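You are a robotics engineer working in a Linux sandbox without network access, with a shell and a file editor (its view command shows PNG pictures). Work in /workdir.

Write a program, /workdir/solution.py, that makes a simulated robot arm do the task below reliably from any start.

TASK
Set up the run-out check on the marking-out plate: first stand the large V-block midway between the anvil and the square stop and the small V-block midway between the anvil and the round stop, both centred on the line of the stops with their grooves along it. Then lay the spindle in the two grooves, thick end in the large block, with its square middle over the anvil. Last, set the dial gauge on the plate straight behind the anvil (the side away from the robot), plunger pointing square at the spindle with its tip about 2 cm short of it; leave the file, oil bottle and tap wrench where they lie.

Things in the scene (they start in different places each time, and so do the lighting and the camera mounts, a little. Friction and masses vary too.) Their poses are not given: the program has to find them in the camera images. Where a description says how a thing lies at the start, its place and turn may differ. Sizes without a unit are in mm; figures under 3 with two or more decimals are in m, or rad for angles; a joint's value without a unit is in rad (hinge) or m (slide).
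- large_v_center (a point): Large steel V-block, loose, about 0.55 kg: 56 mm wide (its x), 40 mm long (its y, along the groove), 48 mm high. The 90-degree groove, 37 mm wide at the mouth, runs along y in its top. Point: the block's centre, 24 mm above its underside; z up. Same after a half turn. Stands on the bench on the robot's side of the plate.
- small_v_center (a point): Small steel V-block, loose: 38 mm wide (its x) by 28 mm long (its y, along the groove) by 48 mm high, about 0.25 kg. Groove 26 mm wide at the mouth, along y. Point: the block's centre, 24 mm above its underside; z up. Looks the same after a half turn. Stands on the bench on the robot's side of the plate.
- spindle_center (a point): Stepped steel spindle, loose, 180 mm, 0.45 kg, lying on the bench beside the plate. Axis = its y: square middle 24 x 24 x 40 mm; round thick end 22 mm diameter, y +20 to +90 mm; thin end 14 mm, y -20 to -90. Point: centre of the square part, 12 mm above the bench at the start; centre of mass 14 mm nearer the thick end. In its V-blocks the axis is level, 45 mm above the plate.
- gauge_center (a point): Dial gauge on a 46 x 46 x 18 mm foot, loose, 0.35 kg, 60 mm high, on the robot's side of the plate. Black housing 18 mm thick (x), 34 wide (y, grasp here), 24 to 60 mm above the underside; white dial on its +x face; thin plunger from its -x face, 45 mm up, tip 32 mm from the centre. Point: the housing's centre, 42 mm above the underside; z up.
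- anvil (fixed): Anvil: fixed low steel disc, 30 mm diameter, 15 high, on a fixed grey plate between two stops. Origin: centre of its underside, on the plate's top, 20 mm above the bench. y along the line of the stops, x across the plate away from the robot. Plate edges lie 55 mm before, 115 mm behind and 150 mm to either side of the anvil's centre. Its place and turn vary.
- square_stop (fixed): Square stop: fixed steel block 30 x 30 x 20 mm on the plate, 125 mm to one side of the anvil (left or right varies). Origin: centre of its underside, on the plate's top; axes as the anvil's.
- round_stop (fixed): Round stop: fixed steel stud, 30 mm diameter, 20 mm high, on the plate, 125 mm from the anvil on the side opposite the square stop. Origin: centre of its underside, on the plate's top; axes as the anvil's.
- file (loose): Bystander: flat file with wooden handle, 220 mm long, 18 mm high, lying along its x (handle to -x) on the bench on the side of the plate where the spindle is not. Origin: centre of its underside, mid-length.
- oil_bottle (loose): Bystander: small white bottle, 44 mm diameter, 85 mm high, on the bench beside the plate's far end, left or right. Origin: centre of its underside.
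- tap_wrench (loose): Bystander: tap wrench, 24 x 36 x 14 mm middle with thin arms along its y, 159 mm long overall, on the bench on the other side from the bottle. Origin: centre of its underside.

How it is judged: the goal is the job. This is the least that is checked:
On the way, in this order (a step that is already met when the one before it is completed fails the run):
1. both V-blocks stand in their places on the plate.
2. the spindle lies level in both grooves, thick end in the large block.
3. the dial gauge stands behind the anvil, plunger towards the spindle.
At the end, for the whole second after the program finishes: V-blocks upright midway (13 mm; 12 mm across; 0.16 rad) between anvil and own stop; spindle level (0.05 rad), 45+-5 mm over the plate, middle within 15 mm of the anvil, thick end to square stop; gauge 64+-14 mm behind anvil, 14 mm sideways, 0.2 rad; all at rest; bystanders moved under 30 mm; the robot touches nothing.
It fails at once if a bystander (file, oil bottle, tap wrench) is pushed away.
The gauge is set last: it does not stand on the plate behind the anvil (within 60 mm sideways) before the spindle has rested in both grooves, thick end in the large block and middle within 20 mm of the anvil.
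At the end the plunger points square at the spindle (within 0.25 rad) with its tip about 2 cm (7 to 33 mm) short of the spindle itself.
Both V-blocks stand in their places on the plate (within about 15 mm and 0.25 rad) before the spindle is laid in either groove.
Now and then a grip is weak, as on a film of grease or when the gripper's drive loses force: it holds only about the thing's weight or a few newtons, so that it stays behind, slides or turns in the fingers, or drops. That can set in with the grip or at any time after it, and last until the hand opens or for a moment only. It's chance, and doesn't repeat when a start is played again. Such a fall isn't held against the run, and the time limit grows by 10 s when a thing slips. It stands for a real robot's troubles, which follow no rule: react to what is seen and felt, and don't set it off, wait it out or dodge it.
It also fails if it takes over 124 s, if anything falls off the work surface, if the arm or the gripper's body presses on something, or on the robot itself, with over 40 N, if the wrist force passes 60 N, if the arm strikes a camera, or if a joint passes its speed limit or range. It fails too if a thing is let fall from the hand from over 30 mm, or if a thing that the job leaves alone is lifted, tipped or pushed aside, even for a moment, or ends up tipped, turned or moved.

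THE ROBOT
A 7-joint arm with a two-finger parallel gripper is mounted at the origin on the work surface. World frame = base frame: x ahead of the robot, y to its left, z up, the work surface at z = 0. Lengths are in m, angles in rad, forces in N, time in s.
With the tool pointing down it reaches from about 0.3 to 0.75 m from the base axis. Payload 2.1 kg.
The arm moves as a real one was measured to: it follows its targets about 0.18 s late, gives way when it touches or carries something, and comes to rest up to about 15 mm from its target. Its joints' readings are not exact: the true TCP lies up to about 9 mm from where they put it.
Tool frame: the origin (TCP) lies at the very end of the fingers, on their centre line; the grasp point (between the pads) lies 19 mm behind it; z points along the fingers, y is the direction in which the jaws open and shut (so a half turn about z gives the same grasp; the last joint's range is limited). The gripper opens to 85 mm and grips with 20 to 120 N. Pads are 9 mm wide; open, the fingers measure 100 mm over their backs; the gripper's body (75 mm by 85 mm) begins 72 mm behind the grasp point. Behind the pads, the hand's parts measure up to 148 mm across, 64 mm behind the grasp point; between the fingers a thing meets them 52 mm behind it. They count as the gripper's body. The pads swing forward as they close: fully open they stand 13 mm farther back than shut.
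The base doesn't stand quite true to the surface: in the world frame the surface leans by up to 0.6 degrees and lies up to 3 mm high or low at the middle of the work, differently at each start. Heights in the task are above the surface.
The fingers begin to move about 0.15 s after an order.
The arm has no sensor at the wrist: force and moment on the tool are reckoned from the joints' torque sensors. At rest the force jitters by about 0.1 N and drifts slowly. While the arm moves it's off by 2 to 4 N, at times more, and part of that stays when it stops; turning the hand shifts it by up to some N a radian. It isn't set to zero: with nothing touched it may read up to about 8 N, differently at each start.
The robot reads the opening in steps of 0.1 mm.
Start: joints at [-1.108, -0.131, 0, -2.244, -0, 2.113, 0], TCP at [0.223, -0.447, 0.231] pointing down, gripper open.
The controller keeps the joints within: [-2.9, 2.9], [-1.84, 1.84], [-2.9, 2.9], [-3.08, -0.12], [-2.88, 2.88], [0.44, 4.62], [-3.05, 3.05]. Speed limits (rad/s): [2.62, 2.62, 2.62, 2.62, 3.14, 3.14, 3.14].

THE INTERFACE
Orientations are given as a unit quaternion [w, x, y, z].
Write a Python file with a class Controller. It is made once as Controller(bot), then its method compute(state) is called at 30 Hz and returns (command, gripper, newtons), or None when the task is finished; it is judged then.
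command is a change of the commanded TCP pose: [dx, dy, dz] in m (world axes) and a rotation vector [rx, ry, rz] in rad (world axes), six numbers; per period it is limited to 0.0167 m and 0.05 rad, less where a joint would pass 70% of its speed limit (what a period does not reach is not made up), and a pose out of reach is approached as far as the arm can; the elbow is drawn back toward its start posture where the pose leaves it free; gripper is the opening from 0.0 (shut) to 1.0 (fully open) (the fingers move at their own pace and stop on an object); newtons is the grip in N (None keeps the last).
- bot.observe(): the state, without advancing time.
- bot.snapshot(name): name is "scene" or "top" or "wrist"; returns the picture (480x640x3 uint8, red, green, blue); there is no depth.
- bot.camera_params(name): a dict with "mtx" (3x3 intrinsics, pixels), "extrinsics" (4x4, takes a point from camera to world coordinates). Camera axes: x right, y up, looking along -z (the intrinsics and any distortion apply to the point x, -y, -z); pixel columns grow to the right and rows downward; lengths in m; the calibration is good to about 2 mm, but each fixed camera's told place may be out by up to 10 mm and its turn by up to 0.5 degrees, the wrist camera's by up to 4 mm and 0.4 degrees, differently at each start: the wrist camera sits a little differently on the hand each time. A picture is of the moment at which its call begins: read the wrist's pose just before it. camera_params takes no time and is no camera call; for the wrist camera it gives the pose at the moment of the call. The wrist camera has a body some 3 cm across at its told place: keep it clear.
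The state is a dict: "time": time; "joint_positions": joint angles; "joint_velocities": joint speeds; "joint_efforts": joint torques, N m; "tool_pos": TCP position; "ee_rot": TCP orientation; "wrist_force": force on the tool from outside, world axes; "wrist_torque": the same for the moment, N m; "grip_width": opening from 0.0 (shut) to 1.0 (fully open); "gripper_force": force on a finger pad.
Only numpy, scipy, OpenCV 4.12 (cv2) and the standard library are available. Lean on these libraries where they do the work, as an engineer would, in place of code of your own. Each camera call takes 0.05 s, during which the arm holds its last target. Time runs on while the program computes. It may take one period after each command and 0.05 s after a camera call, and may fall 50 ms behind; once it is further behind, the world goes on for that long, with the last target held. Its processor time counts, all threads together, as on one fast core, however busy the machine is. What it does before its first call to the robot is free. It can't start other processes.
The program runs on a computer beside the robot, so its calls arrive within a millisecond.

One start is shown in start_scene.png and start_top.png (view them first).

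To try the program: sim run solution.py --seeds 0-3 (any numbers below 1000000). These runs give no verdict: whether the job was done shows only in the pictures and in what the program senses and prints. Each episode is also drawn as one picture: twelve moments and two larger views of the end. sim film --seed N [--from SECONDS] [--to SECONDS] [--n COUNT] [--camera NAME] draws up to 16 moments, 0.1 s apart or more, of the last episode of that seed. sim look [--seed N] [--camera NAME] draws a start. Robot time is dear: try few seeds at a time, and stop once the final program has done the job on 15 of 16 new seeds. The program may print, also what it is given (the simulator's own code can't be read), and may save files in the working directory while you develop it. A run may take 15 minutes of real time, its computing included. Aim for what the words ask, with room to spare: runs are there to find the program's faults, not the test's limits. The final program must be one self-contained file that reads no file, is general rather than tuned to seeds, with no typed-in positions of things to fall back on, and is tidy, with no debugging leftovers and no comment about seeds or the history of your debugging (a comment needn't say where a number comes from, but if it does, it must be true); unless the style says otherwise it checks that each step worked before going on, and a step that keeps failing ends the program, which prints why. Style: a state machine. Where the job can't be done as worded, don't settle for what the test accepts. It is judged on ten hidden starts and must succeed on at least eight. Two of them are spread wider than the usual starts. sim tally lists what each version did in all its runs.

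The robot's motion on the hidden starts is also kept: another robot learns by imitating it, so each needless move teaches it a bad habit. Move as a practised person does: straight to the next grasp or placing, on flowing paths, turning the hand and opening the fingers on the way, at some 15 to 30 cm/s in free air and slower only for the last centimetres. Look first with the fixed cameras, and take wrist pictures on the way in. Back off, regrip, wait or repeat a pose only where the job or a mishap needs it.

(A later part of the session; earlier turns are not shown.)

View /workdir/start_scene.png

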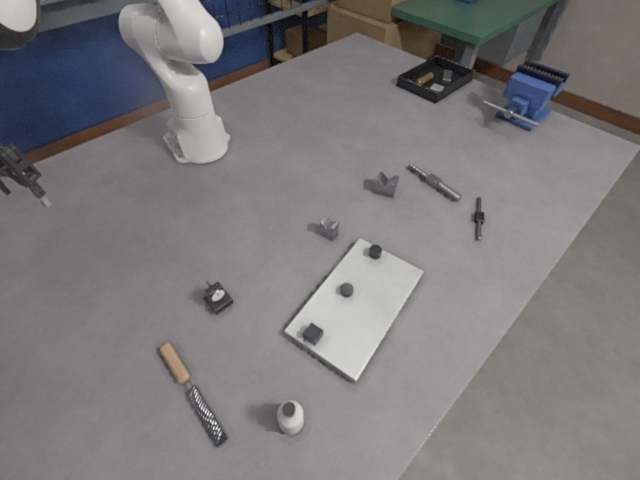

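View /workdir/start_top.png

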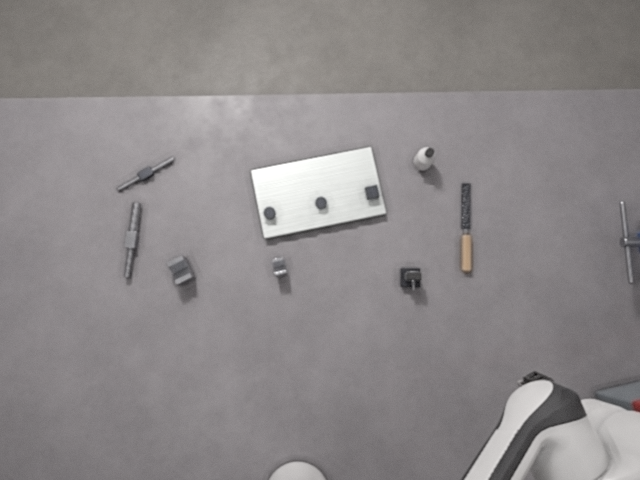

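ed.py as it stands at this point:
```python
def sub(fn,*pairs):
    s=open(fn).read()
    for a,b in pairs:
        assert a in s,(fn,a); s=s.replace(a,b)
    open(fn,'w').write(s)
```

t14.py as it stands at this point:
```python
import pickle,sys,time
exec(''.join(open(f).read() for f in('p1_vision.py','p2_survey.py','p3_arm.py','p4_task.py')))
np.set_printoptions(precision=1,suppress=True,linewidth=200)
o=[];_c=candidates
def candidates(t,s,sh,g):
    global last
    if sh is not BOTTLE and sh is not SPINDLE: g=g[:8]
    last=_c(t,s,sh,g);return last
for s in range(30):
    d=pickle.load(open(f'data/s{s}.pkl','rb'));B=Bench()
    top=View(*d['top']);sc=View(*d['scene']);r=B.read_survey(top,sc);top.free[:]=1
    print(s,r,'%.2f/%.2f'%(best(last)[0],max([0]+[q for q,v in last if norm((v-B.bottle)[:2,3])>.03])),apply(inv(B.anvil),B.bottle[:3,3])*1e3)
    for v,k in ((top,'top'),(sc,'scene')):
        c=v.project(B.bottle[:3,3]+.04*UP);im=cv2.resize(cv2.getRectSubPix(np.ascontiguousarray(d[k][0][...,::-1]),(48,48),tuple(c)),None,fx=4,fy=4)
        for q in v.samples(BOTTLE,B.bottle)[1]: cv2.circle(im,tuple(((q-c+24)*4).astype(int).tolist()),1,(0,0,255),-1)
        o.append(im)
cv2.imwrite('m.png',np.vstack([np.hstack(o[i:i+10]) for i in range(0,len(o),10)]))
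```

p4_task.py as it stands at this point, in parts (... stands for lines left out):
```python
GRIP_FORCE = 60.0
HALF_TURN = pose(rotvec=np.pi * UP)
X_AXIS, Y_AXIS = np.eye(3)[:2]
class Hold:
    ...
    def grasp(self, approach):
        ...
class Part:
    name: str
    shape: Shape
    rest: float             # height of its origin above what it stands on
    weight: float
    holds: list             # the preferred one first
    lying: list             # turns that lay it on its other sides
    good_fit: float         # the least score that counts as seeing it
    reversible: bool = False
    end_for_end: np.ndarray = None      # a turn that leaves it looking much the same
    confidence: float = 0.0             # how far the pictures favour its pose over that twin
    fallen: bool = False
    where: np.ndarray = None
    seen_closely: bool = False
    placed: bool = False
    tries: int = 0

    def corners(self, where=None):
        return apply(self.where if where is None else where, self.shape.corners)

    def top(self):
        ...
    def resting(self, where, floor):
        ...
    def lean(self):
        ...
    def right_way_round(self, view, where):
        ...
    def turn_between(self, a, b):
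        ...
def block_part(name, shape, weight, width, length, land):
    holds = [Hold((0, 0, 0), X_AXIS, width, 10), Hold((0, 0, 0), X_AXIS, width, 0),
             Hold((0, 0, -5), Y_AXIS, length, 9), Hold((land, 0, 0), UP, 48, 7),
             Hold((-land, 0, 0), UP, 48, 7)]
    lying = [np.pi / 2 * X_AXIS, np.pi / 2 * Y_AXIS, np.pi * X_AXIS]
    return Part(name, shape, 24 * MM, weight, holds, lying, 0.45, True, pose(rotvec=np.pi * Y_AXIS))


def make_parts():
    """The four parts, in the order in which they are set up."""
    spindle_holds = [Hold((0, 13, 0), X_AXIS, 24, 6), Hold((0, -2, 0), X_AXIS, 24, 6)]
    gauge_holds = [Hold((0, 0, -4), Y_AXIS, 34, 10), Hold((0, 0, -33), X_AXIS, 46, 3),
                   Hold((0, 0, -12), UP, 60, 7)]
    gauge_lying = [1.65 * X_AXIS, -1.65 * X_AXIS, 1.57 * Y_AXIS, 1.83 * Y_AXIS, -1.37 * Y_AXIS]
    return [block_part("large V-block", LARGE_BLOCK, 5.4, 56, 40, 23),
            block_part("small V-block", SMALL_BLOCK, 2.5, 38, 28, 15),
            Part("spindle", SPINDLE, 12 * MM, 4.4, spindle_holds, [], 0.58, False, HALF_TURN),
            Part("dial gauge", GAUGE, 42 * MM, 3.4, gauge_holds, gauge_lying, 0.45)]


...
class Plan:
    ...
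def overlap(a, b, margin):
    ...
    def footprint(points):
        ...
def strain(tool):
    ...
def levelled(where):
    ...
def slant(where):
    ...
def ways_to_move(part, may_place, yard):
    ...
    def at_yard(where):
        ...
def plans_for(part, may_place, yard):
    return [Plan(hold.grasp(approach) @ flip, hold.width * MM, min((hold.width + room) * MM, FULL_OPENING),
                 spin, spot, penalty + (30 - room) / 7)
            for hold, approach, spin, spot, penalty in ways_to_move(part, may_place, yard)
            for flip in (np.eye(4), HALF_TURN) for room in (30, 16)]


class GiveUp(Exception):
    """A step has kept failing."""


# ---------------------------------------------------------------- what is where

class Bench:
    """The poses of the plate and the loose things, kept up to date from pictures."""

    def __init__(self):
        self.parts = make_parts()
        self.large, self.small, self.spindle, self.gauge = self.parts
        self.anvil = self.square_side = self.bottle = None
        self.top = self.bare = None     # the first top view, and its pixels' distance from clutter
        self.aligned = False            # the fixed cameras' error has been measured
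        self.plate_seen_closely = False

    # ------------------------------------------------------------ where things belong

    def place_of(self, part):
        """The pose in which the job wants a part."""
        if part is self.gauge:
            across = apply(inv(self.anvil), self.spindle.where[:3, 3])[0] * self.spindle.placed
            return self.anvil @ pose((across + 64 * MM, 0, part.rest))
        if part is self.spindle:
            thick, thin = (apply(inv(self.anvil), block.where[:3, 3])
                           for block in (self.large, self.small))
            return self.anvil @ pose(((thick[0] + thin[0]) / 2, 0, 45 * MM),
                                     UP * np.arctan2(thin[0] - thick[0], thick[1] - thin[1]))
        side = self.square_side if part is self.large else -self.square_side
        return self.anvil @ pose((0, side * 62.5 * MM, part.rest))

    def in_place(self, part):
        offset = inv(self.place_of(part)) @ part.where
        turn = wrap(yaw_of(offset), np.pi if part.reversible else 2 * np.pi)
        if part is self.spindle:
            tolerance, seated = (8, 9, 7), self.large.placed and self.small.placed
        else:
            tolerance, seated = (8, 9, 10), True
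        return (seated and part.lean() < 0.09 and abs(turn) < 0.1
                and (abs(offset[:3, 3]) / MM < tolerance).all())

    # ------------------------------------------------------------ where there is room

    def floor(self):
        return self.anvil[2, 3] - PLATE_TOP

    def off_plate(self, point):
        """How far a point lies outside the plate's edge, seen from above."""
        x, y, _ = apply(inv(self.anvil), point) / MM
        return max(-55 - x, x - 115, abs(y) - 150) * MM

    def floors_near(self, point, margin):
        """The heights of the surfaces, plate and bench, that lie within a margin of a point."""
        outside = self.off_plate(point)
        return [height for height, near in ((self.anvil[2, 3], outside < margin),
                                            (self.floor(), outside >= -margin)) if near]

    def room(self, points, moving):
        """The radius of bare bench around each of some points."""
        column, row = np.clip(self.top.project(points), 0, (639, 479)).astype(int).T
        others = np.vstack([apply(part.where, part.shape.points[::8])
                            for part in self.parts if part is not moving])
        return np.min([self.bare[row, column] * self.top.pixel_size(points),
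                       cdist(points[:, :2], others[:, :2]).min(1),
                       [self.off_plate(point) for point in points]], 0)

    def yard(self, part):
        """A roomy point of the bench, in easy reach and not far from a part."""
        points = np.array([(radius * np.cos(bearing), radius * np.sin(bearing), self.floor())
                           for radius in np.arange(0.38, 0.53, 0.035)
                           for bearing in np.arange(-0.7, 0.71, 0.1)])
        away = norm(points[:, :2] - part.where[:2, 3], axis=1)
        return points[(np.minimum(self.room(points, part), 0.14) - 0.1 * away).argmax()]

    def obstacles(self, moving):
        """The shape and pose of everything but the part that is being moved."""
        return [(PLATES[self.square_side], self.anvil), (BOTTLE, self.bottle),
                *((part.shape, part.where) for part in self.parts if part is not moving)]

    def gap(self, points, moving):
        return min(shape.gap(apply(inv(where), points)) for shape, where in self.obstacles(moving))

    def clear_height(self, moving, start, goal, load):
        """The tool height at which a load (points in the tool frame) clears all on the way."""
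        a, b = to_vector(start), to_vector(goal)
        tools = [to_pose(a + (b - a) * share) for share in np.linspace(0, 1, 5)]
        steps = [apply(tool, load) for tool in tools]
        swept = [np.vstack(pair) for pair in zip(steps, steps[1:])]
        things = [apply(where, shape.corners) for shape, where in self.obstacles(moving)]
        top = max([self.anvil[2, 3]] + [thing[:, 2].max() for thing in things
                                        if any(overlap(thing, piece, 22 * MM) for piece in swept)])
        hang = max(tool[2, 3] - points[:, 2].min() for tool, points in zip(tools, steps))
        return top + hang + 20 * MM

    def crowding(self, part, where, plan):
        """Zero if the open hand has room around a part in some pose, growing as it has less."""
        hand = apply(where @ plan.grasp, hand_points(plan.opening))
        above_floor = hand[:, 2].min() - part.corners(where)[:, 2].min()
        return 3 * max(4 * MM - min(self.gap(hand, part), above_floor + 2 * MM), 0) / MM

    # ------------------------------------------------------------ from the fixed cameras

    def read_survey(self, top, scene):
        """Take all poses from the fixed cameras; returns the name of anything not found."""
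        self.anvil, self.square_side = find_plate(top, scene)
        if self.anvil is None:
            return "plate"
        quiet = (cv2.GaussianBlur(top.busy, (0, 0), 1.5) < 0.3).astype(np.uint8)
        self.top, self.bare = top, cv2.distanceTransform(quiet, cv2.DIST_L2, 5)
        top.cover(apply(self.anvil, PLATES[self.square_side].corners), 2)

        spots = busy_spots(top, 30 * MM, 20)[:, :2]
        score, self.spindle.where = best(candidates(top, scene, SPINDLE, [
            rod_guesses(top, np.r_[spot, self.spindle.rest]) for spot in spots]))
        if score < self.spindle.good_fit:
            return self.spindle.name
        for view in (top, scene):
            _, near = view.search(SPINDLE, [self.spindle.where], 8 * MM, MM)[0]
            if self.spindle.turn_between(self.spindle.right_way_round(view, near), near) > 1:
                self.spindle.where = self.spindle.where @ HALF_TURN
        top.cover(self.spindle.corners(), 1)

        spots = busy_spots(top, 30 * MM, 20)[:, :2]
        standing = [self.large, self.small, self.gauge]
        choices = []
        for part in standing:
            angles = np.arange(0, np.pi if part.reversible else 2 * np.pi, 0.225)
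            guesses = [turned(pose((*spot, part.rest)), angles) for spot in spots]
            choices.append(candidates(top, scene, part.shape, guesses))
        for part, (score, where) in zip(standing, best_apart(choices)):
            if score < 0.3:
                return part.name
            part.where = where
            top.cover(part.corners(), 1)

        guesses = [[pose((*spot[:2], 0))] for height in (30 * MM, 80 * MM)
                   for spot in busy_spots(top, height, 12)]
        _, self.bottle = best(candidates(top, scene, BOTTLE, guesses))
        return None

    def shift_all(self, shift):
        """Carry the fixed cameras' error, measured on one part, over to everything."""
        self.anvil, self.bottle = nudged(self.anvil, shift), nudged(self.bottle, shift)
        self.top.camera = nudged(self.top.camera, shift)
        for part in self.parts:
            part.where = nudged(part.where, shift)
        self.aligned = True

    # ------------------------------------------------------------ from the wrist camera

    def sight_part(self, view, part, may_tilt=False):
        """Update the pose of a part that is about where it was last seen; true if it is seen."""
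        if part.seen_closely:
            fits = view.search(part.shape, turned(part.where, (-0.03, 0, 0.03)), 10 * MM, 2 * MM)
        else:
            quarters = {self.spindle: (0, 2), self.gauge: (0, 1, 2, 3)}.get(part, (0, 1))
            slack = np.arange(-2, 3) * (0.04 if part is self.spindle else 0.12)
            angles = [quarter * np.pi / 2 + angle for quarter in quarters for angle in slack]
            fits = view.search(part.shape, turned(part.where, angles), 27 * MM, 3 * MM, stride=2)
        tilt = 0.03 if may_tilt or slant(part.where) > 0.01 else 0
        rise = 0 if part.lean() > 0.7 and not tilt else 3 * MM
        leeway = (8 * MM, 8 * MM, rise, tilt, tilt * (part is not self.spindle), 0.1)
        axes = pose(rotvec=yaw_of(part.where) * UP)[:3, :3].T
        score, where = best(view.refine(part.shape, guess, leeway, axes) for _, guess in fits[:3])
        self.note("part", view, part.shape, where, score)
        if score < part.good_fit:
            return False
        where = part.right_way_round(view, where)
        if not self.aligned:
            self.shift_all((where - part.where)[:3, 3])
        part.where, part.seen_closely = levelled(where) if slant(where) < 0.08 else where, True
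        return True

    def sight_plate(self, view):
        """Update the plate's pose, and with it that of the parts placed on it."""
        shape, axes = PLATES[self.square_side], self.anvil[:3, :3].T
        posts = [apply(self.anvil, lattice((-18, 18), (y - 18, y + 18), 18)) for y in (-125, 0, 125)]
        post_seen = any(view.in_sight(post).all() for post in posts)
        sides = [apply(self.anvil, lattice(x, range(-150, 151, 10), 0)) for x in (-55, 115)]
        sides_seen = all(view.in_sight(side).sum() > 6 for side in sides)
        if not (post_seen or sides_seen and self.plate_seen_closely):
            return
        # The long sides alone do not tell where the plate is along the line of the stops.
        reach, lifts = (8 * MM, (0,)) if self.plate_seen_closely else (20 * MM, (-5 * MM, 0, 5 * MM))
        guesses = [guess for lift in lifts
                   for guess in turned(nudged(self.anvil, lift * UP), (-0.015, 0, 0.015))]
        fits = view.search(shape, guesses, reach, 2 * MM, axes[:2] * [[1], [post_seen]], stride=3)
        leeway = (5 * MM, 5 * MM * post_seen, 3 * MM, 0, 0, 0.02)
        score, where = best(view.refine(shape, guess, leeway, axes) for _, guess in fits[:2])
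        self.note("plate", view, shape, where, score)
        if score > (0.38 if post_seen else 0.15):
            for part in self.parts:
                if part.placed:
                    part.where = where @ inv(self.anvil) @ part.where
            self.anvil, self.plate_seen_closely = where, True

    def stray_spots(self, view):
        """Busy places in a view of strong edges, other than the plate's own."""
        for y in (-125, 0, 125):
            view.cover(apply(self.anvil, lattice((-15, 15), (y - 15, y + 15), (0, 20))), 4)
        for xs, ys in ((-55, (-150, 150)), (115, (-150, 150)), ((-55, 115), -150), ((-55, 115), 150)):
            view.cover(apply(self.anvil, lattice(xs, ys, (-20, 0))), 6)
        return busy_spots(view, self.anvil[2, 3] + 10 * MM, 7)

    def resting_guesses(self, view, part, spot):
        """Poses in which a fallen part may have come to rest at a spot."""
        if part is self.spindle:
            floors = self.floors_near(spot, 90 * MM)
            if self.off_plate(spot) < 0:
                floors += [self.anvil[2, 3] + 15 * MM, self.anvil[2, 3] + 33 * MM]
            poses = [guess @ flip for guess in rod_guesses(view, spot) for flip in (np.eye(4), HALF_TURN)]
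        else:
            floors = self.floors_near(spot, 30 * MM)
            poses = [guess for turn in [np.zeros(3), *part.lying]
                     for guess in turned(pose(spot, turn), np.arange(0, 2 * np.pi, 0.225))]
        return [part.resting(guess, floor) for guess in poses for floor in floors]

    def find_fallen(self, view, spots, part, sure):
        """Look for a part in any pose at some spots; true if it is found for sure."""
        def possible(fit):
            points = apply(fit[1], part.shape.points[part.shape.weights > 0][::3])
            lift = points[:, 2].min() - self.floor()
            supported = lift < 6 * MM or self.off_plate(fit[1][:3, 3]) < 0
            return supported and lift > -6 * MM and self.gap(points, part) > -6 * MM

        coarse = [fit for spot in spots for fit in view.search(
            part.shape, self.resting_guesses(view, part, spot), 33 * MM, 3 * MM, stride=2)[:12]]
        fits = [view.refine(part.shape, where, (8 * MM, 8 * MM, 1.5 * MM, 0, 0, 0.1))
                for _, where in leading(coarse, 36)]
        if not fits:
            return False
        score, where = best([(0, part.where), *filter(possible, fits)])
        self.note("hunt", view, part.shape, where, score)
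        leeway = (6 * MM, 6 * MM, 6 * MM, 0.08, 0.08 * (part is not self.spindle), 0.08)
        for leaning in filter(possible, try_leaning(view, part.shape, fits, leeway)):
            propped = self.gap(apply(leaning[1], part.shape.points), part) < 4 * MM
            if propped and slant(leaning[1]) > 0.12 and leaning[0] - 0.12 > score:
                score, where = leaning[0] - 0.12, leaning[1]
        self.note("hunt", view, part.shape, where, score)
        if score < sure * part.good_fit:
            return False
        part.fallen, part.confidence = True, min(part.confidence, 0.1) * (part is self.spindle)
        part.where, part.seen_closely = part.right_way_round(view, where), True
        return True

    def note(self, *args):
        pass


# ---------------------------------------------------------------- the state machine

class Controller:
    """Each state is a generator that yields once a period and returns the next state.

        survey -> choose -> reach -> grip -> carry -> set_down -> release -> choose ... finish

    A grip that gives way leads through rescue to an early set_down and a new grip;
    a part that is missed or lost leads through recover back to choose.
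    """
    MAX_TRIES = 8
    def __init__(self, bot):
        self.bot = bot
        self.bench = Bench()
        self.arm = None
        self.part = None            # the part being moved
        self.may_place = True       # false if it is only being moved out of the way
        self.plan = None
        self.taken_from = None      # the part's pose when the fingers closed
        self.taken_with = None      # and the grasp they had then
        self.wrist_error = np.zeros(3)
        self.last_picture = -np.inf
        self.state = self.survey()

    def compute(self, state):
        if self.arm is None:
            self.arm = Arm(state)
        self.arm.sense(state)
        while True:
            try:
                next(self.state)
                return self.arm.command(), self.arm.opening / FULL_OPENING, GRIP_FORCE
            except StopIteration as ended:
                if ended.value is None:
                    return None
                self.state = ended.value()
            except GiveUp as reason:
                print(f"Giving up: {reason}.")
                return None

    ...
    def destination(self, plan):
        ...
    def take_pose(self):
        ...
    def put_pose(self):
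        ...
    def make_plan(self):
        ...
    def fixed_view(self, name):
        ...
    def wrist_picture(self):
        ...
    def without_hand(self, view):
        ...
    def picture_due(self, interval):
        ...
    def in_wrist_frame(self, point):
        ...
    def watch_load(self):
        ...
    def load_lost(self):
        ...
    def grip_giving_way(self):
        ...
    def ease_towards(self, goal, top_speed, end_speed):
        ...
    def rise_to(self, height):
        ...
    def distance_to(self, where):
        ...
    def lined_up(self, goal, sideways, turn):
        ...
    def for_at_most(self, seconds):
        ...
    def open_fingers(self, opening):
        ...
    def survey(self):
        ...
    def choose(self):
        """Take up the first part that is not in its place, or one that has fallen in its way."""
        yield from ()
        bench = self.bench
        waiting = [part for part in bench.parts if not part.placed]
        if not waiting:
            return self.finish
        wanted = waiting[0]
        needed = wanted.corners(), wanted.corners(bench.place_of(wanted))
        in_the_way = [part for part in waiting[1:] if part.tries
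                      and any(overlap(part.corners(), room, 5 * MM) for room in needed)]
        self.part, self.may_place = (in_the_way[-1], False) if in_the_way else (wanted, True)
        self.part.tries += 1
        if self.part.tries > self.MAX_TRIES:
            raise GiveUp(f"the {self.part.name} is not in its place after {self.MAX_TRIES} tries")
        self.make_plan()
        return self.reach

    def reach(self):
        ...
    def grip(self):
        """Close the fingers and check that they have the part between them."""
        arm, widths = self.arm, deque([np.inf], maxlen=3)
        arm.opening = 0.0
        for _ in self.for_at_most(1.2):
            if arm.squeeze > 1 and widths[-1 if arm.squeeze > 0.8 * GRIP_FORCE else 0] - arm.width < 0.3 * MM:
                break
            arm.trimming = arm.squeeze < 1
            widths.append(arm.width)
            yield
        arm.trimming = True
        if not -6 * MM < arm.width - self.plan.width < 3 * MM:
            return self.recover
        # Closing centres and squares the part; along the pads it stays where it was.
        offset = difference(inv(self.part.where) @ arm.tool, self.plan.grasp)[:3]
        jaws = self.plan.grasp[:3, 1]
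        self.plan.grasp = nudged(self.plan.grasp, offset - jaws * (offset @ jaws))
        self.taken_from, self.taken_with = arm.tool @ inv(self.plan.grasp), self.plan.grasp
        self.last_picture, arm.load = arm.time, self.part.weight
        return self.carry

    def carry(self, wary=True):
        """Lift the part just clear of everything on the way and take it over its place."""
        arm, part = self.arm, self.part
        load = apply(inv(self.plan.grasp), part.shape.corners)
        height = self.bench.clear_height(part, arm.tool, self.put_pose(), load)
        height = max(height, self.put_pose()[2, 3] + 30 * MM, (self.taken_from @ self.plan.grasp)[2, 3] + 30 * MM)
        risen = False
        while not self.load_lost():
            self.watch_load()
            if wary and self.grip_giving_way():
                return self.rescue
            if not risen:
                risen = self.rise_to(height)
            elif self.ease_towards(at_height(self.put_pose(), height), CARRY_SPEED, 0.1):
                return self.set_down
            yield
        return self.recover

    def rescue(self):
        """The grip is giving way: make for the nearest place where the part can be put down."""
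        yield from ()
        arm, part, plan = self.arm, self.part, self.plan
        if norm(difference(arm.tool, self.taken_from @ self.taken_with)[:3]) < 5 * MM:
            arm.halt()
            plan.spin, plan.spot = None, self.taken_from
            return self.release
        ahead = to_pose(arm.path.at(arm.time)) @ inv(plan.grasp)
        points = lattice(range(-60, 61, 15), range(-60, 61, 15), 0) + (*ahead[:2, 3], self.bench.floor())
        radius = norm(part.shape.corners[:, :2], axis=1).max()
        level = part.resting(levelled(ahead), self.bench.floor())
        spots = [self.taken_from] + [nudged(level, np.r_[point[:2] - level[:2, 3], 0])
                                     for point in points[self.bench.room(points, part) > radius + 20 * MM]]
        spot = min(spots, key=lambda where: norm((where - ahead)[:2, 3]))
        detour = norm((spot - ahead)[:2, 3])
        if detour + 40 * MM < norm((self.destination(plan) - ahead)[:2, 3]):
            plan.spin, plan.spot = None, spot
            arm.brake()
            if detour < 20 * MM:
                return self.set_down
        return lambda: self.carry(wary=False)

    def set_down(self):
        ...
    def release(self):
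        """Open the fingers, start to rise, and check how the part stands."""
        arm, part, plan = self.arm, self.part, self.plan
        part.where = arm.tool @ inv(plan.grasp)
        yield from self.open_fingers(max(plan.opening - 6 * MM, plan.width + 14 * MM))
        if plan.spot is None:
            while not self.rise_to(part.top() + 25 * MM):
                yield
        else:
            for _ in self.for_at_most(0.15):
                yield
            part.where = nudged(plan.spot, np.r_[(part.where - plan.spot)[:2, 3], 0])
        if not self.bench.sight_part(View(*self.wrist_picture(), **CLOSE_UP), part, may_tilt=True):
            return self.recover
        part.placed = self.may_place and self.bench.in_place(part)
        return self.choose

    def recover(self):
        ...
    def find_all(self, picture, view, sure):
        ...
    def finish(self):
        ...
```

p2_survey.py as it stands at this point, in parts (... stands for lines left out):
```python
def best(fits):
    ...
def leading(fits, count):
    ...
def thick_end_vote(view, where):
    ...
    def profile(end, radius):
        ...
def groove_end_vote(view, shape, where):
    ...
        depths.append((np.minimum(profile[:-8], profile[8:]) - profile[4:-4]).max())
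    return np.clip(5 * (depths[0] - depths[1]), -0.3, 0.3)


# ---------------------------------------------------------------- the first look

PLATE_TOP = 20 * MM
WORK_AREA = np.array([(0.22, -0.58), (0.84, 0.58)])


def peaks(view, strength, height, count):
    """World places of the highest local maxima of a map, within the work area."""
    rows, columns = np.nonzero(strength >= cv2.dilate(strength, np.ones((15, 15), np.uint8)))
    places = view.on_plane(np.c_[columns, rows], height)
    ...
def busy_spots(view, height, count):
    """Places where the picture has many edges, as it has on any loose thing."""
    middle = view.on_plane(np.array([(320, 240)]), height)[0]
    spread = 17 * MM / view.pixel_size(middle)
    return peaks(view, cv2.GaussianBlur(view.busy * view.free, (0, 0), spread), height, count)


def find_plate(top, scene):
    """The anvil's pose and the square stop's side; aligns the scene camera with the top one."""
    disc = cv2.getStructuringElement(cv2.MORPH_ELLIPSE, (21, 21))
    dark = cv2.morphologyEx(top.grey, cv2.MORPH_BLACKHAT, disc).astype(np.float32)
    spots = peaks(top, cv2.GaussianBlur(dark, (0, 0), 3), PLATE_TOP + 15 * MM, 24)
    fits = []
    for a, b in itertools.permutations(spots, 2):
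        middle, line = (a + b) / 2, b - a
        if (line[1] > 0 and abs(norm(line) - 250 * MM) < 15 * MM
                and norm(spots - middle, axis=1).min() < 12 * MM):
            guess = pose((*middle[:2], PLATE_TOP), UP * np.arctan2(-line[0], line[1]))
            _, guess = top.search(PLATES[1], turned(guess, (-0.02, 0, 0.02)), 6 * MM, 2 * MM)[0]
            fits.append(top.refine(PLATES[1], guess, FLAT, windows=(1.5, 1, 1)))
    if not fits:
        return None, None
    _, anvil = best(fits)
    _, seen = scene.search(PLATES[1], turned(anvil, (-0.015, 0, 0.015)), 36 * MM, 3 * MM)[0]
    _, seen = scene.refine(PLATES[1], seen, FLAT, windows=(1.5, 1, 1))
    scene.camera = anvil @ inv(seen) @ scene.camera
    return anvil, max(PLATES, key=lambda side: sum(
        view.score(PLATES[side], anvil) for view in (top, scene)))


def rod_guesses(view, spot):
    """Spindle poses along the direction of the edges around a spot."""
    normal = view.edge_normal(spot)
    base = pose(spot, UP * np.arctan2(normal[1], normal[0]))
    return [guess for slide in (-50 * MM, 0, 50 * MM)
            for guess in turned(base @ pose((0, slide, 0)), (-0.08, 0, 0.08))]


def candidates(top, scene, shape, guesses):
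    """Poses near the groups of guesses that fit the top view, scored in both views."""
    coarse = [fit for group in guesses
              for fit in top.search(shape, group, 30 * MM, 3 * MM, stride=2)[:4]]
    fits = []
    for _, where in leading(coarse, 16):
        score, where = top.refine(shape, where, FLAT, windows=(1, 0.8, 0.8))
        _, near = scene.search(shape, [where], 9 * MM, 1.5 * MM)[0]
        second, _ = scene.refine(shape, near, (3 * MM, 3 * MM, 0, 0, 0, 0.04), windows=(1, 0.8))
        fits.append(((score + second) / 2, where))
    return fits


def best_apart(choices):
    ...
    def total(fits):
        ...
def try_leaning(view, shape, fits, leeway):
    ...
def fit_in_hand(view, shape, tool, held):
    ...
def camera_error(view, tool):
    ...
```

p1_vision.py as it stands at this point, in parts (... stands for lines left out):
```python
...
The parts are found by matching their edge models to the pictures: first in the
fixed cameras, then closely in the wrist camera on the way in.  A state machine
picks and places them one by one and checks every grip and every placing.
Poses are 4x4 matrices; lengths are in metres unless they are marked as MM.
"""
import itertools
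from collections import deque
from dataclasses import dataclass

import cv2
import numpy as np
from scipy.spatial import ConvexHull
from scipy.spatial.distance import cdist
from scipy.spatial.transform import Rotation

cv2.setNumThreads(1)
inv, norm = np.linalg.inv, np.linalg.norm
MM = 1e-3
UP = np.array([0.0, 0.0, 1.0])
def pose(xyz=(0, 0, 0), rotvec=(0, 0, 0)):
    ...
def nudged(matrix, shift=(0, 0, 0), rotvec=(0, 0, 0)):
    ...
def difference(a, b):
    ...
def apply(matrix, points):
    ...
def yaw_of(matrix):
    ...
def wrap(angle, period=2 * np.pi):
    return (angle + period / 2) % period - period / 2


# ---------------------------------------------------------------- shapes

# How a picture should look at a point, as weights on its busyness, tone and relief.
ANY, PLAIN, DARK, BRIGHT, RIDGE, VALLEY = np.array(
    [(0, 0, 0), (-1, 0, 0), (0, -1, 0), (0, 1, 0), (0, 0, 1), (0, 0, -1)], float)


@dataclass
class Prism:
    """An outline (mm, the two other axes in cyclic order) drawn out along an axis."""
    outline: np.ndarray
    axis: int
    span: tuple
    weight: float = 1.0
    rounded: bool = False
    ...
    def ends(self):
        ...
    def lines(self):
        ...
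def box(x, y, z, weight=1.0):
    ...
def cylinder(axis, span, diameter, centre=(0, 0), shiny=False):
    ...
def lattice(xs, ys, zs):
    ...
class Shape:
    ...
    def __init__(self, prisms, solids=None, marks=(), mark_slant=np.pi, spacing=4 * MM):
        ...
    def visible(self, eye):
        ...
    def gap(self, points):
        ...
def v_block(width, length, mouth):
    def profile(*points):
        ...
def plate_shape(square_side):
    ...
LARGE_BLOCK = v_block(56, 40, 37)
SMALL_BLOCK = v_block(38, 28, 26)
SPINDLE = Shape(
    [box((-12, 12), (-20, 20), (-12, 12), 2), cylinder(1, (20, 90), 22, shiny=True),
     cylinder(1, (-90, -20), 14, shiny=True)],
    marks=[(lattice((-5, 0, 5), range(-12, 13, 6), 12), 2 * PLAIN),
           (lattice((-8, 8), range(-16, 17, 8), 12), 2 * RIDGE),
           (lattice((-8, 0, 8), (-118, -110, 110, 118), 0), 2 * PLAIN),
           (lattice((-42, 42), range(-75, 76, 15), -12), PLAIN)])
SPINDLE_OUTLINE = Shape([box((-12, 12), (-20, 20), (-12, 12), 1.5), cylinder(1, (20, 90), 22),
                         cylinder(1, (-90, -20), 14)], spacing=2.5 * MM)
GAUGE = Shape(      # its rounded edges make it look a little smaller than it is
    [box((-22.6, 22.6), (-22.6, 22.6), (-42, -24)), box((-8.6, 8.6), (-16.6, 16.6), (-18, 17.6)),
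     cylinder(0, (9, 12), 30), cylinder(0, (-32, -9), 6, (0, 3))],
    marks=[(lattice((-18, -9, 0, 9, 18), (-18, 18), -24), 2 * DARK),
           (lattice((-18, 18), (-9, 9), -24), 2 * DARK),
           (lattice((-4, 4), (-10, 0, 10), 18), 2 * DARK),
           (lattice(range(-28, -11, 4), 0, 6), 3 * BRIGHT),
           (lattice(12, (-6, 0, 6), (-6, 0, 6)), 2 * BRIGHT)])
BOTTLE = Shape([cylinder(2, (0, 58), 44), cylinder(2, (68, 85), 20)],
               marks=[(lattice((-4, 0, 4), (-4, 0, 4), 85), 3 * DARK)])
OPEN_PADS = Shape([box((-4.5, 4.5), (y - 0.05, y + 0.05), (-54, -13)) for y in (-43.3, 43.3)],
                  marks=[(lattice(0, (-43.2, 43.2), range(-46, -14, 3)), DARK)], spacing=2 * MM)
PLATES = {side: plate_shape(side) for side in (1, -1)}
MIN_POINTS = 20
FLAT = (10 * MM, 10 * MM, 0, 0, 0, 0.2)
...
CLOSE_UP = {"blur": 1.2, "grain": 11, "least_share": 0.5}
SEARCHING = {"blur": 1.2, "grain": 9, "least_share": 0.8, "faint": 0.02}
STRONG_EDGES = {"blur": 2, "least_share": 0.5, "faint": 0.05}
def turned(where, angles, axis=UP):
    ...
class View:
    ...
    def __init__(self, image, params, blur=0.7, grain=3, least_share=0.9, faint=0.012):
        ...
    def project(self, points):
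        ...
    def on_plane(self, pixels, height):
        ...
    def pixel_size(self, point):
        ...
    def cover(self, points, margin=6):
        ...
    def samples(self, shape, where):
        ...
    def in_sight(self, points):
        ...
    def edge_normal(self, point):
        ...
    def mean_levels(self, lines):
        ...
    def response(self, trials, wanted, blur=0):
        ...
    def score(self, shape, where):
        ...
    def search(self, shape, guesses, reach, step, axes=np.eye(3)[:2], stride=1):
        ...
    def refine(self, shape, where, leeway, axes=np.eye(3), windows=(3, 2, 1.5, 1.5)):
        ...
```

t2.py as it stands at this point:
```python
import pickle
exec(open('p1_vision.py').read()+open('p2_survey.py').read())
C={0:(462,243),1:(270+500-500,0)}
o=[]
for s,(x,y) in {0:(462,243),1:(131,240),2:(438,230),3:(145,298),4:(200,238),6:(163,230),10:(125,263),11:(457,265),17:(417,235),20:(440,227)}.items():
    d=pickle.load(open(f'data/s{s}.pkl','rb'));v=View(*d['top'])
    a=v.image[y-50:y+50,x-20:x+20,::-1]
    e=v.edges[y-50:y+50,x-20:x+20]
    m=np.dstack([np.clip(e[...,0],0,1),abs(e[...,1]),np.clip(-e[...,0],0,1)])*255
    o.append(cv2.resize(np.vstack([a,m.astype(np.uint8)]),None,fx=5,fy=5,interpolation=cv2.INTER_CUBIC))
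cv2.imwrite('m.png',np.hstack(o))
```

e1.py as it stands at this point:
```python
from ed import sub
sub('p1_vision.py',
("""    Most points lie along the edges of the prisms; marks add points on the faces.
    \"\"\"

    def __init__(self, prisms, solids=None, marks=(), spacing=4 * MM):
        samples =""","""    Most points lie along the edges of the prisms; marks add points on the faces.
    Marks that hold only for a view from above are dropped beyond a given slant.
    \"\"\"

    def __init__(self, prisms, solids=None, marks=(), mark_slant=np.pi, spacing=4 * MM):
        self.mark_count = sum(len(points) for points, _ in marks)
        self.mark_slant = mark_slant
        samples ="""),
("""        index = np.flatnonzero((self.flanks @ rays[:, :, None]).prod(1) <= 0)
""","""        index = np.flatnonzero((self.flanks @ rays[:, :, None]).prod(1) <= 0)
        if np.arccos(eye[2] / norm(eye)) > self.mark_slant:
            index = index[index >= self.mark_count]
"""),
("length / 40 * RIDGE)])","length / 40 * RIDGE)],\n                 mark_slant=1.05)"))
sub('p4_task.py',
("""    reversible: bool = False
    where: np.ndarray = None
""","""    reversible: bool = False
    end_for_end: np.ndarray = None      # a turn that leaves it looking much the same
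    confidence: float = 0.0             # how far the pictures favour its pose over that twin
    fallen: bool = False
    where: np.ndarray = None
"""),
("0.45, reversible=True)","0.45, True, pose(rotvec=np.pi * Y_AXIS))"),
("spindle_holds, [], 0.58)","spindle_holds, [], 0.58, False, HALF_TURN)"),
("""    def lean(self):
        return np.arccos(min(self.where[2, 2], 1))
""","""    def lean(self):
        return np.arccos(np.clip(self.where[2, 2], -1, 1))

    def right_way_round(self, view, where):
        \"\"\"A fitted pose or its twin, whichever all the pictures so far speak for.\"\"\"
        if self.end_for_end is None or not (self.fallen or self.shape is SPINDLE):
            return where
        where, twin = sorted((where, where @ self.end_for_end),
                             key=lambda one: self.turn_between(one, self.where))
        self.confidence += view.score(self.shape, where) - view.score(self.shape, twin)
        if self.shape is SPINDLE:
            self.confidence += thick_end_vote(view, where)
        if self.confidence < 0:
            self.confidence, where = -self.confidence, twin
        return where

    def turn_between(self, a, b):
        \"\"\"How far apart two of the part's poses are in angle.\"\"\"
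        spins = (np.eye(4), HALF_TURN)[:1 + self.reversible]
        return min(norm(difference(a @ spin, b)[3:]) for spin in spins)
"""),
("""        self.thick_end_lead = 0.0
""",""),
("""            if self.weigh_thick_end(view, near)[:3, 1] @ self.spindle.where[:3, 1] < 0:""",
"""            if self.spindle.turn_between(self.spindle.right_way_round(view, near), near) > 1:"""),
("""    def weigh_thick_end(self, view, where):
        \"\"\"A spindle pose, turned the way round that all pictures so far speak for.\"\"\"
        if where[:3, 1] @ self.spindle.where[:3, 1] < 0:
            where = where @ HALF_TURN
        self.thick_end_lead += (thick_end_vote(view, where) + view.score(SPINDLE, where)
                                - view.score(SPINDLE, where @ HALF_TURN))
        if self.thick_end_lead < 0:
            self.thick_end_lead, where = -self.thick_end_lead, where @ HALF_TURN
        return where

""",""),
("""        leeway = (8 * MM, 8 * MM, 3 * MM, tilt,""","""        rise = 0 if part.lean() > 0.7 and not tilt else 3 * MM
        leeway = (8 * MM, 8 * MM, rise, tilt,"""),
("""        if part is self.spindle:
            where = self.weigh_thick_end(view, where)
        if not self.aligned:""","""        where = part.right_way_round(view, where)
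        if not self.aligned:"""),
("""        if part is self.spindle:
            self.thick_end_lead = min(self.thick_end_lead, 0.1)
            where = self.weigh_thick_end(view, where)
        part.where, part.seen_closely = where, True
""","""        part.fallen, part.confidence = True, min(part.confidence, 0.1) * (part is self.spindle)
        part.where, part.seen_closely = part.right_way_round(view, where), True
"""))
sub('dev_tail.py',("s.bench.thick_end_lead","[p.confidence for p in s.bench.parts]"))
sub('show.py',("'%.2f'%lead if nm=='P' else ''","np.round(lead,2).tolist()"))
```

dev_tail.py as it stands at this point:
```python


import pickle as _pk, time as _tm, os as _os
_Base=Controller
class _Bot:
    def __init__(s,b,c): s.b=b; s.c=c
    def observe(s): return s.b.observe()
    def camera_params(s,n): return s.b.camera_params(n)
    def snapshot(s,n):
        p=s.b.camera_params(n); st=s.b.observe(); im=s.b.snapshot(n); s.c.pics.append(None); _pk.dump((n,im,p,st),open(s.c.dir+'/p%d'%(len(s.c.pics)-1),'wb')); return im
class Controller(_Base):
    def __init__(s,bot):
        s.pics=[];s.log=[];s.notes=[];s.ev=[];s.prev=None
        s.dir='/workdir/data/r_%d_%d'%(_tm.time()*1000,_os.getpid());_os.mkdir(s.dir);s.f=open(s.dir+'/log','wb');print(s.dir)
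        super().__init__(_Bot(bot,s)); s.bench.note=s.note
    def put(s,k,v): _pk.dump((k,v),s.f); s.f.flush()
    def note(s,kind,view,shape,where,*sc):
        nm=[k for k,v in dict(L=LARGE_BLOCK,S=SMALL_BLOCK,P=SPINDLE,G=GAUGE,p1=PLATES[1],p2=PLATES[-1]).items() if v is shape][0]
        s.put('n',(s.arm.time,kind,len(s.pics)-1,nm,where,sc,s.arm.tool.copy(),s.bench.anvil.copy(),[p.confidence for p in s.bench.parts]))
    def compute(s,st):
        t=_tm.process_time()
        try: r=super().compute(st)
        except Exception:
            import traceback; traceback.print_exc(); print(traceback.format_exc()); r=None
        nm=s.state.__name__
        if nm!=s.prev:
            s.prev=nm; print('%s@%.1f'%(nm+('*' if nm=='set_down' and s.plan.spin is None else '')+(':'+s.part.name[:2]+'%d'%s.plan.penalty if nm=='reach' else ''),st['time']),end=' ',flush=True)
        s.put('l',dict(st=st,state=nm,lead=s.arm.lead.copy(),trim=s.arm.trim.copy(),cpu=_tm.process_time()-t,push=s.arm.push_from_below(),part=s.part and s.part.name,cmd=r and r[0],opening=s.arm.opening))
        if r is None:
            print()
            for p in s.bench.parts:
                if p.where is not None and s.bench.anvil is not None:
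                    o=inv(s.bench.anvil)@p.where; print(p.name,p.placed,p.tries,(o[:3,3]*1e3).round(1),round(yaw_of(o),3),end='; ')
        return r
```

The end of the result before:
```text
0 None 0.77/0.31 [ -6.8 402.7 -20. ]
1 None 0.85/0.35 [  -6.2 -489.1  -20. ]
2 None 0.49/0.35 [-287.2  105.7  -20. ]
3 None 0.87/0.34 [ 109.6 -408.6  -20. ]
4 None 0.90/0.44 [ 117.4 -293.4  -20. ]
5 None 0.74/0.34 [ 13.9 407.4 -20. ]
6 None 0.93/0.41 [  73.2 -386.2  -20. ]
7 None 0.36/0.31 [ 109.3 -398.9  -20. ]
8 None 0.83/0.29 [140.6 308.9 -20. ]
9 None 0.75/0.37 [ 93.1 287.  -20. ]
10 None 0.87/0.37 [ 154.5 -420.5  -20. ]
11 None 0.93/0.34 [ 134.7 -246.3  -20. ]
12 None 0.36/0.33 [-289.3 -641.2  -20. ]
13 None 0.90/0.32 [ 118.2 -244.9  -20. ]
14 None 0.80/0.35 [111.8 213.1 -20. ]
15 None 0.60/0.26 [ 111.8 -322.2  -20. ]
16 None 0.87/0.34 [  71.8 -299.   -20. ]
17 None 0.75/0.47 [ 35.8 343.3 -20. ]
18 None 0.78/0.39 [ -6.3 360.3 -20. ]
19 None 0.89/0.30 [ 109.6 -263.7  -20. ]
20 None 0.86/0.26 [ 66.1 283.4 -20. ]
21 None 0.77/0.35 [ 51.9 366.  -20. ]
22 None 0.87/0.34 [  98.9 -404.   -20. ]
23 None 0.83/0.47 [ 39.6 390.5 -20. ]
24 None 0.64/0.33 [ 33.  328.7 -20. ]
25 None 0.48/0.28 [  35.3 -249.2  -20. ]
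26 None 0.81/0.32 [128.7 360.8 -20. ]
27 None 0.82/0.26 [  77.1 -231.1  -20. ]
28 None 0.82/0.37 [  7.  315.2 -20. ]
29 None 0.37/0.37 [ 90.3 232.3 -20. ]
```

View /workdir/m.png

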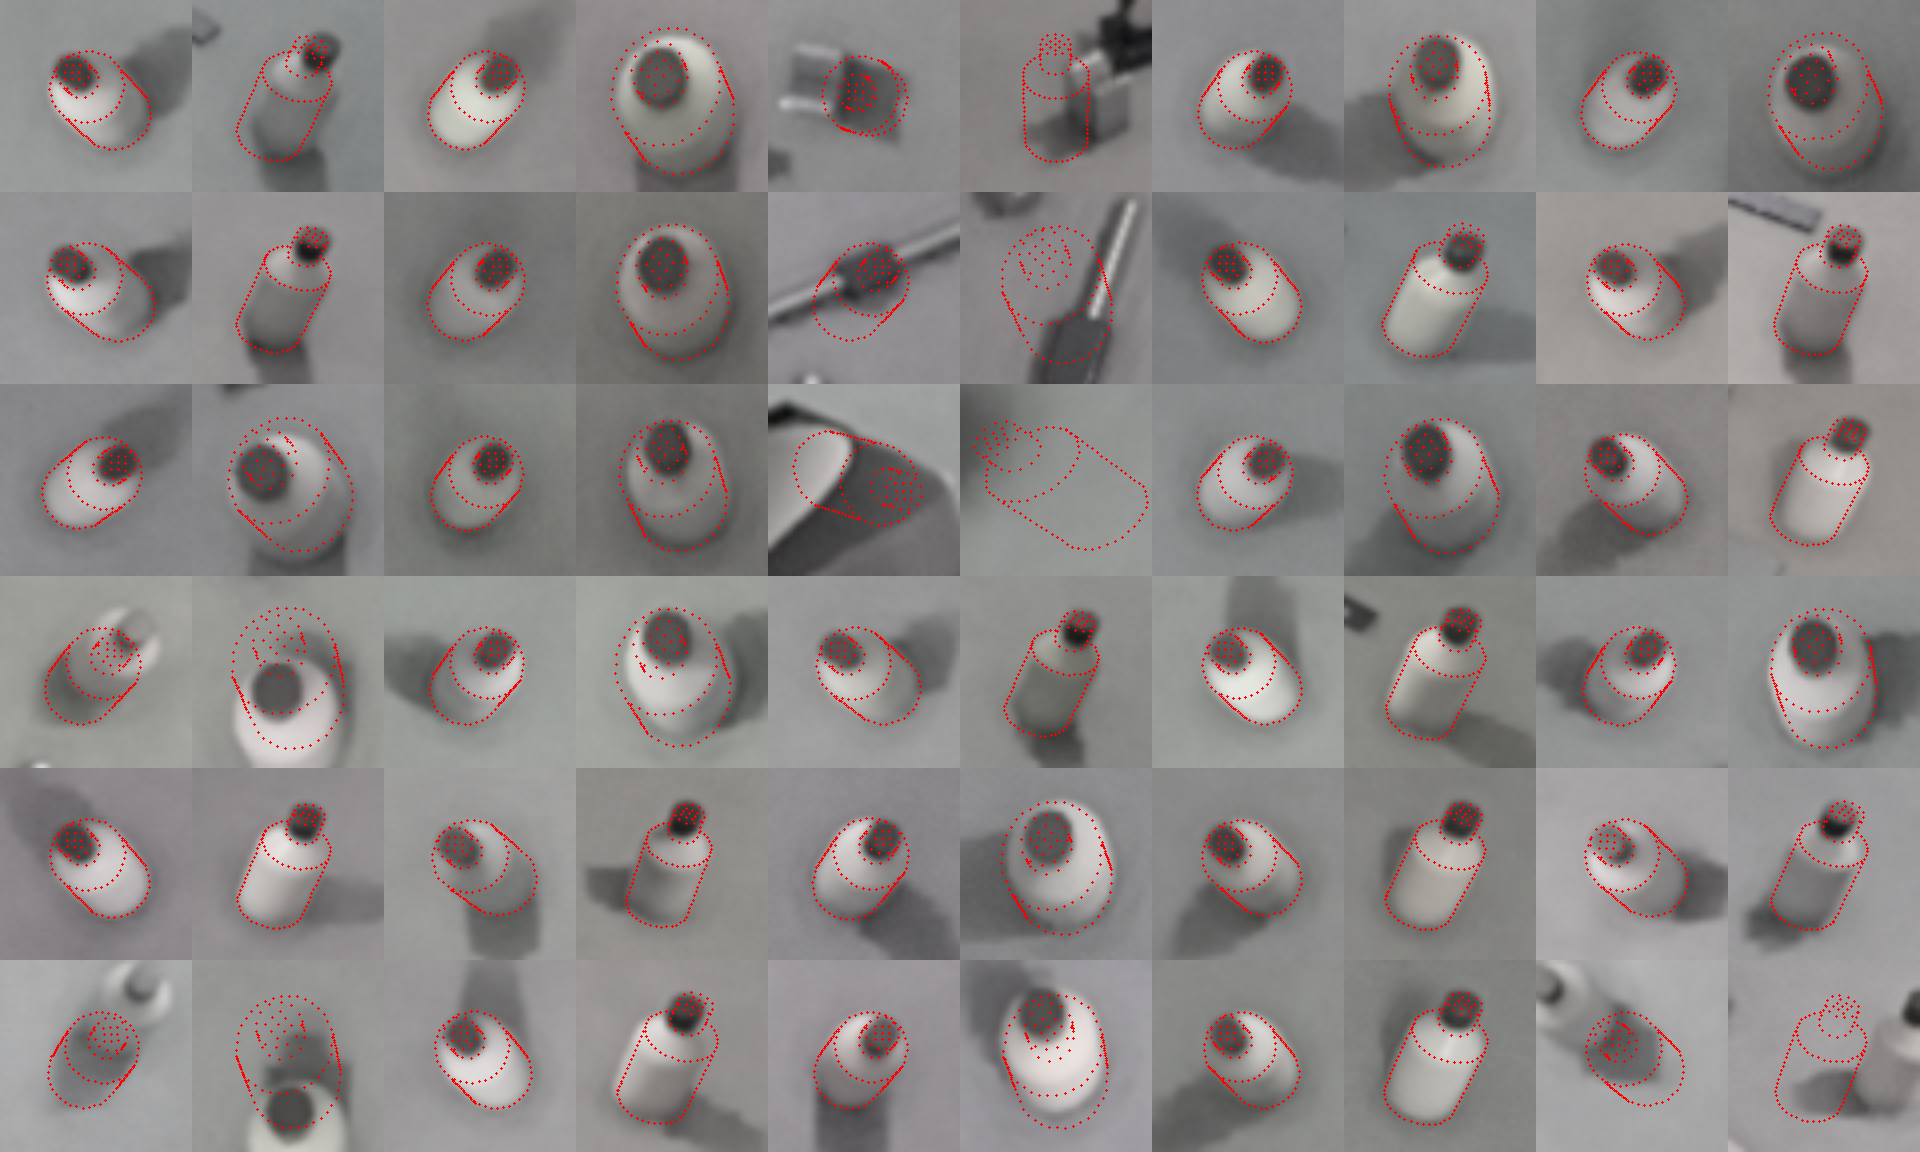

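```bash
cd /workdir; export OMP_NUM_THREADS=1; cat > e5.py <<'EOF'
from ed import sub
sub('p4_task.py',("""        guesses = [[pose((*spot[:2], 0))] for height in (30 * MM, 80 * MM)
                   for spot in busy_spots(top, height, 12)]
        _, self.bottle = best(candidates(top, scene, BOTTLE, guesses))
""","""        caps = [[pose((*spot[:2], 0))] for view in (top, scene)
                for spot in dark_spots(view, 80 * MM, 24)]
        _, self.bottle = best(candidates(top, scene, BOTTLE, caps, reach=9 * MM))
"""))
sub('p2_survey.py',("""def find_plate(top, scene):
    \"\"\"The anvil's pose and the square stop's side; aligns the scene camera with the top one.\"\"\"
    disc = cv2.getStructuringElement(cv2.MORPH_ELLIPSE, (21, 21))
    dark = cv2.morphologyEx(top.grey, cv2.MORPH_BLACKHAT, disc).astype(np.float32)
    spots = peaks(top, cv2.GaussianBlur(dark, (0, 0), 3), PLATE_TOP + 15 * MM, 24)
""","""def dark_spots(view, height, count):
    \"\"\"Places of small dark things, such as the stops, the anvil and the bottle's cap.\"\"\"
    disc = cv2.getStructuringElement(cv2.MORPH_ELLIPSE, (21, 21))
    dark = cv2.morphologyEx(view.grey, cv2.MORPH_BLACKHAT, disc).astype(np.float32)
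    return peaks(view, cv2.GaussianBlur(dark, (0, 0), 3), height, count)


def find_plate(top, scene):
    \"\"\"The anvil's pose and the square stop's side; aligns the scene camera with the top one.\"\"\"
    spots = dark_spots(top, PLATE_TOP + 15 * MM, 24)
"""),
("def candidates(top, scene, shape, guesses):","def candidates(top, scene, shape, guesses, reach=30 * MM):"),
("group, 30 * MM, 3","group, reach, 3"),
("(0.84, 0.58)","(0.88, 0.58)"))
EOF
python3 e5.py; sed -i 's/def candidates(t,s,sh,g)/def candidates(t,s,sh,g,**k)/; s/_c(t,s,sh,g)/_c(t,s,sh,g,**k)/' t14.py; python3 t14.py
```

```text
0 None 0.78/0.43 [ -6.2 403.2 -20. ]
1 None 0.85/0.32 [  -6.3 -489.2  -20. ]
2 None 0.75/0.46 [ 10. 369. -20.]
3 None 0.86/0.37 [ 110.6 -409.2  -20. ]
4 None 0.91/0.33 [ 116.5 -293.2  -20. ]
5 None 0.75/0.48 [ 14.7 408.3 -20. ]
6 None 0.93/0.36 [  73.6 -385.7  -20. ]
7 None 0.76/0.35 [ 63. 216. -20.]
8 None 0.82/0.29 [141.9 309.4 -20. ]
9 None 0.75/0.35 [ 92.4 286.8 -20. ]
10 None 0.87/0.43 [ 154.4 -420.6  -20. ]
11 None 0.93/0.35 [ 135.1 -245.9  -20. ]
12 None 0.88/0.32 [ 167.6 -305.9  -20. ]
13 None 0.91/0.37 [ 119.4 -245.4  -20. ]
14 None 0.81/0.35 [112.7 213.6 -20. ]
15 None 0.73/0.32 [ 128.5 -333.5  -20. ]
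16 None 0.88/0.34 [  71.  -298.2  -20. ]
17 None 0.75/0.42 [ 35.3 342.8 -20. ]
18 None 0.79/0.35 [ -6.6 359.7 -20. ]
19 None 0.89/0.30 [ 109.9 -263.5  -20. ]
20 None 0.87/0.34 [ 65.9 283.2 -20. ]
21 None 0.78/0.35 [ 51.6 365.4 -20. ]
22 None 0.86/0.31 [ 100.3 -404.8  -20. ]
23 None 0.82/0.48 [ 39.8 390.1 -20. ]
24 None 0.63/0.34 [ 33.2 328.7 -20. ]
25 None 0.73/0.45 [  63.  -265.8  -20. ]
26 None 0.82/0.32 [128.5 360.4 -20. ]
27 None 0.82/0.36 [  77.1 -230.9  -20. ]
28 None 0.82/0.37 [  6.8 315.3 -20. ]
29 None 0.63/0.36 [116.7 271.9 -20. ]
```

```bash
cd /workdir; sed -i '/self\.note(/d; /self\.bench\.note(/d' p4_task.py; cat > e6.py <<'EOF'
from ed import sub
sub('p4_task.py',("""
    def note(self, *args):
        pass
""",""),
('''    """Each state is a generator that yields once a period and returns the next state.
''','''    """Each state returns the next one; a state that takes time yields once a period.
'''),
("""        self.state = self.survey()
""","""        self.rescuing = False       # the grip is known to be weak
        self.state = self.survey
        self.periods = self.run()
"""),
("""        while True:
            try:
                next(self.state)
                return self.arm.command(), self.arm.opening / FULL_OPENING, GRIP_FORCE
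            except StopIteration as ended:
                if ended.value is None:
                    return None
                self.state = ended.value()
            except GiveUp as reason:
                print(f"Giving up: {reason}.")
                return None
""","""        try:
            next(self.periods)
        except StopIteration:
            return None
        except GiveUp as reason:
            print(f"Giving up: {reason}.")
            return None
        return self.arm.command(), self.arm.opening / FULL_OPENING, GRIP_FORCE

    def run(self):
        while self.state is not None:
            outcome = self.state()
            self.state = (yield from outcome) if isgenerator(outcome) else outcome
"""),
("        yield from ()\n",""),
("def carry(self, wary=True):","def carry(self):"),
("if wary and self.grip_giving_way():","if not self.rescuing and self.grip_giving_way():"),
("return lambda: self.carry(wary=False)","return self.carry"),
("""        arm, part, plan = self.arm, self.part, self.plan
        if norm(difference(arm.tool""","""        arm, part, plan = self.arm, self.part, self.plan
        self.rescuing = True
        if norm(difference(arm.tool"""),
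("self.last_picture, arm.load = arm.time, self.part.weight","self.last_picture, self.rescuing, arm.load = arm.time, False, self.part.weight"),
("    weight: float\n","    weight: float           # in newtons\n"),
("""    end_for_end: np.ndarray = None      # a turn that leaves it looking much the same
    confidence: float = 0.0             # how far the pictures favour its pose over that twin
    fallen: bool = False
    where: np.ndarray = None
""","""    end_for_end: np.ndarray = None      # a turn that leaves it looking much the same
    where: np.ndarray = None
    confidence: float = 0.0             # how far the pictures favour that pose over its twin
    fallen: bool = False
"""),
("    reversible: bool = False\n","    reversible: bool = False            # it is the same after a half turn about z\n"),
("0.45, True, pose(rotvec=np.pi * Y_AXIS))","0.45,\n                reversible=True, end_for_end=pose(rotvec=np.pi * Y_AXIS))"),
("0.58, False, HALF_TURN)","0.58, end_for_end=HALF_TURN)"),
)
sub('p1_vision.py',("from dataclasses import dataclass\n","from dataclasses import dataclass\nfrom inspect import isgenerator\n"))
sub('p3_arm.py',("LINKS = [","# Modified Denavit-Hartenberg parameters: reach, rise, and twist in quarter turns.\nLINKS = ["))
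sub('dev_tail.py',("; s.bench.note=s.note","; global _C; _C=s"),
("_Base=Controller\n","""_Base=Controller
_best=best
def best(f):
    global _last
    _last=_best(f); return _last
def _wrap(name,kind):
    f=getattr(Bench,name)
    def g(b,view,*a,**k):
        global _last
        _last=None; r=f(b,view,*a,**k); part=[x for x in a if isinstance(x,Part)]
        if _last: _C.note(kind,view,part[0].shape if part else PLATES[b.square_side],part[0].where if part and r else _last[1],_last[0])
        return r
    setattr(Bench,name,g)
_wrap('sight_part','part');_wrap('sight_plate','plate');_wrap('find_fallen','hunt')
_fih=fit_in_hand
def fit_in_hand(v,sh,t,h):
    a,b=_fih(v,sh,t,h); c=b if b[0]>a[0]+.14 else a; _C.note('load',v,_C.part.shape,c[1],c[0],a[0],b[0]); return a,b
"""),("nm=s.state.__name__","nm=s.state.__name__ if s.state else 'end'"))
EOF
python3 e6.py; cat p1_vision.py p2_survey.py p3_arm.py p4_task.py > solution.py; awk 'length>100{print FILENAME":"FNR": "$0}' p[1-4]*.py; python3 -m pyflakes solution.py 2>&1 | head
```

```text
p1_vision.py:290:         return self.on_plane(np.array([pixel + (np.cos(angle), np.sin(angle))]), point[2])[0] - point
p2_survey.py:133:     leans = [angle * axis for angle in (0.22, -0.22) for axis, free in zip(np.eye(3), leeway[3:5]) if free]
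p3_arm.py:87:     JOINT_SPRING, FLANGE_SPRING = np.diag([40, 30, 50, 25, 35, 25, 10]), np.diag([400] * 3 + [15] * 3)
p3_arm.py:153:         due, before, after = map(to_pose, self.path.at(self.time - np.array([self.LAG, 0.15, 0.05])).T)
p4_task.py:169:     return [Plan(hold.grasp(approach) @ flip, hold.width * MM, min((hold.width + room) * MM, FULL_OPENING),
p4_task.py:351:         posts = [apply(self.anvil, lattice((-18, 18), (y - 18, y + 18), 18)) for y in (-125, 0, 125)]
p4_task.py:358:         reach, lifts = (8 * MM, (0,)) if self.plate_seen_closely else (20 * MM, (-5 * MM, 0, 5 * MM))
p4_task.py:374:         for xs, ys in ((-55, (-150, 150)), (115, (-150, 150)), ((-55, 115), -150), ((-55, 115), 150)):
p4_task.py:384:             poses = [guess @ flip for guess in rod_guesses(view, spot) for flip in (np.eye(4), HALF_TURN)]
p4_task.py:502:         extrinsics = nudged(np.array(params["extrinsics"]), -self.arm.tool[:3, :3] @ self.wrist_error)
p4_task.py:551:         return self.arm.squeeze < 0.55 * GRIP_FORCE or norm(slip[:3]) > 10 * MM or norm(slip[3:]) > 0.2
p4_task.py:570:         return self.distance_to(goal) < sideways and norm(difference(goal, self.arm.tool)[3:]) < turn
p4_task.py:633:             if (self.picture_due(0.35) and arm.tool[2, 3] > entry and self.distance_to(part.where) < 0.1
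p4_task.py:636:                 if self.bench.sight_part(self.without_hand(View(*self.wrist_picture(), **CLOSE_UP)), part):
p4_task.py:653:             if arm.tool[2, 3] < entry + 10 * MM and (arm.push_from_below() > 9 or arm.lifts[-1] > idle_force + 16):
p4_task.py:666:             if arm.squeeze > 1 and widths[-1 if arm.squeeze > 0.8 * GRIP_FORCE else 0] - arm.width < 0.3 * MM:
p4_task.py:687:         height = max(height, self.put_pose()[2, 3] + 30 * MM, (self.taken_from @ self.plan.grasp)[2, 3] + 30 * MM)
p4_task.py:709:         points = lattice(range(-60, 61, 15), range(-60, 61, 15), 0) + (*ahead[:2, 3], self.bench.floor())
p4_task.py:713:                                      for point in points[self.bench.room(points, part) > radius + 20 * MM]]
p4_task.py:783:             found = bench.sight_part(view, part) if sure is None else self.find_all(picture, view, sure)
```

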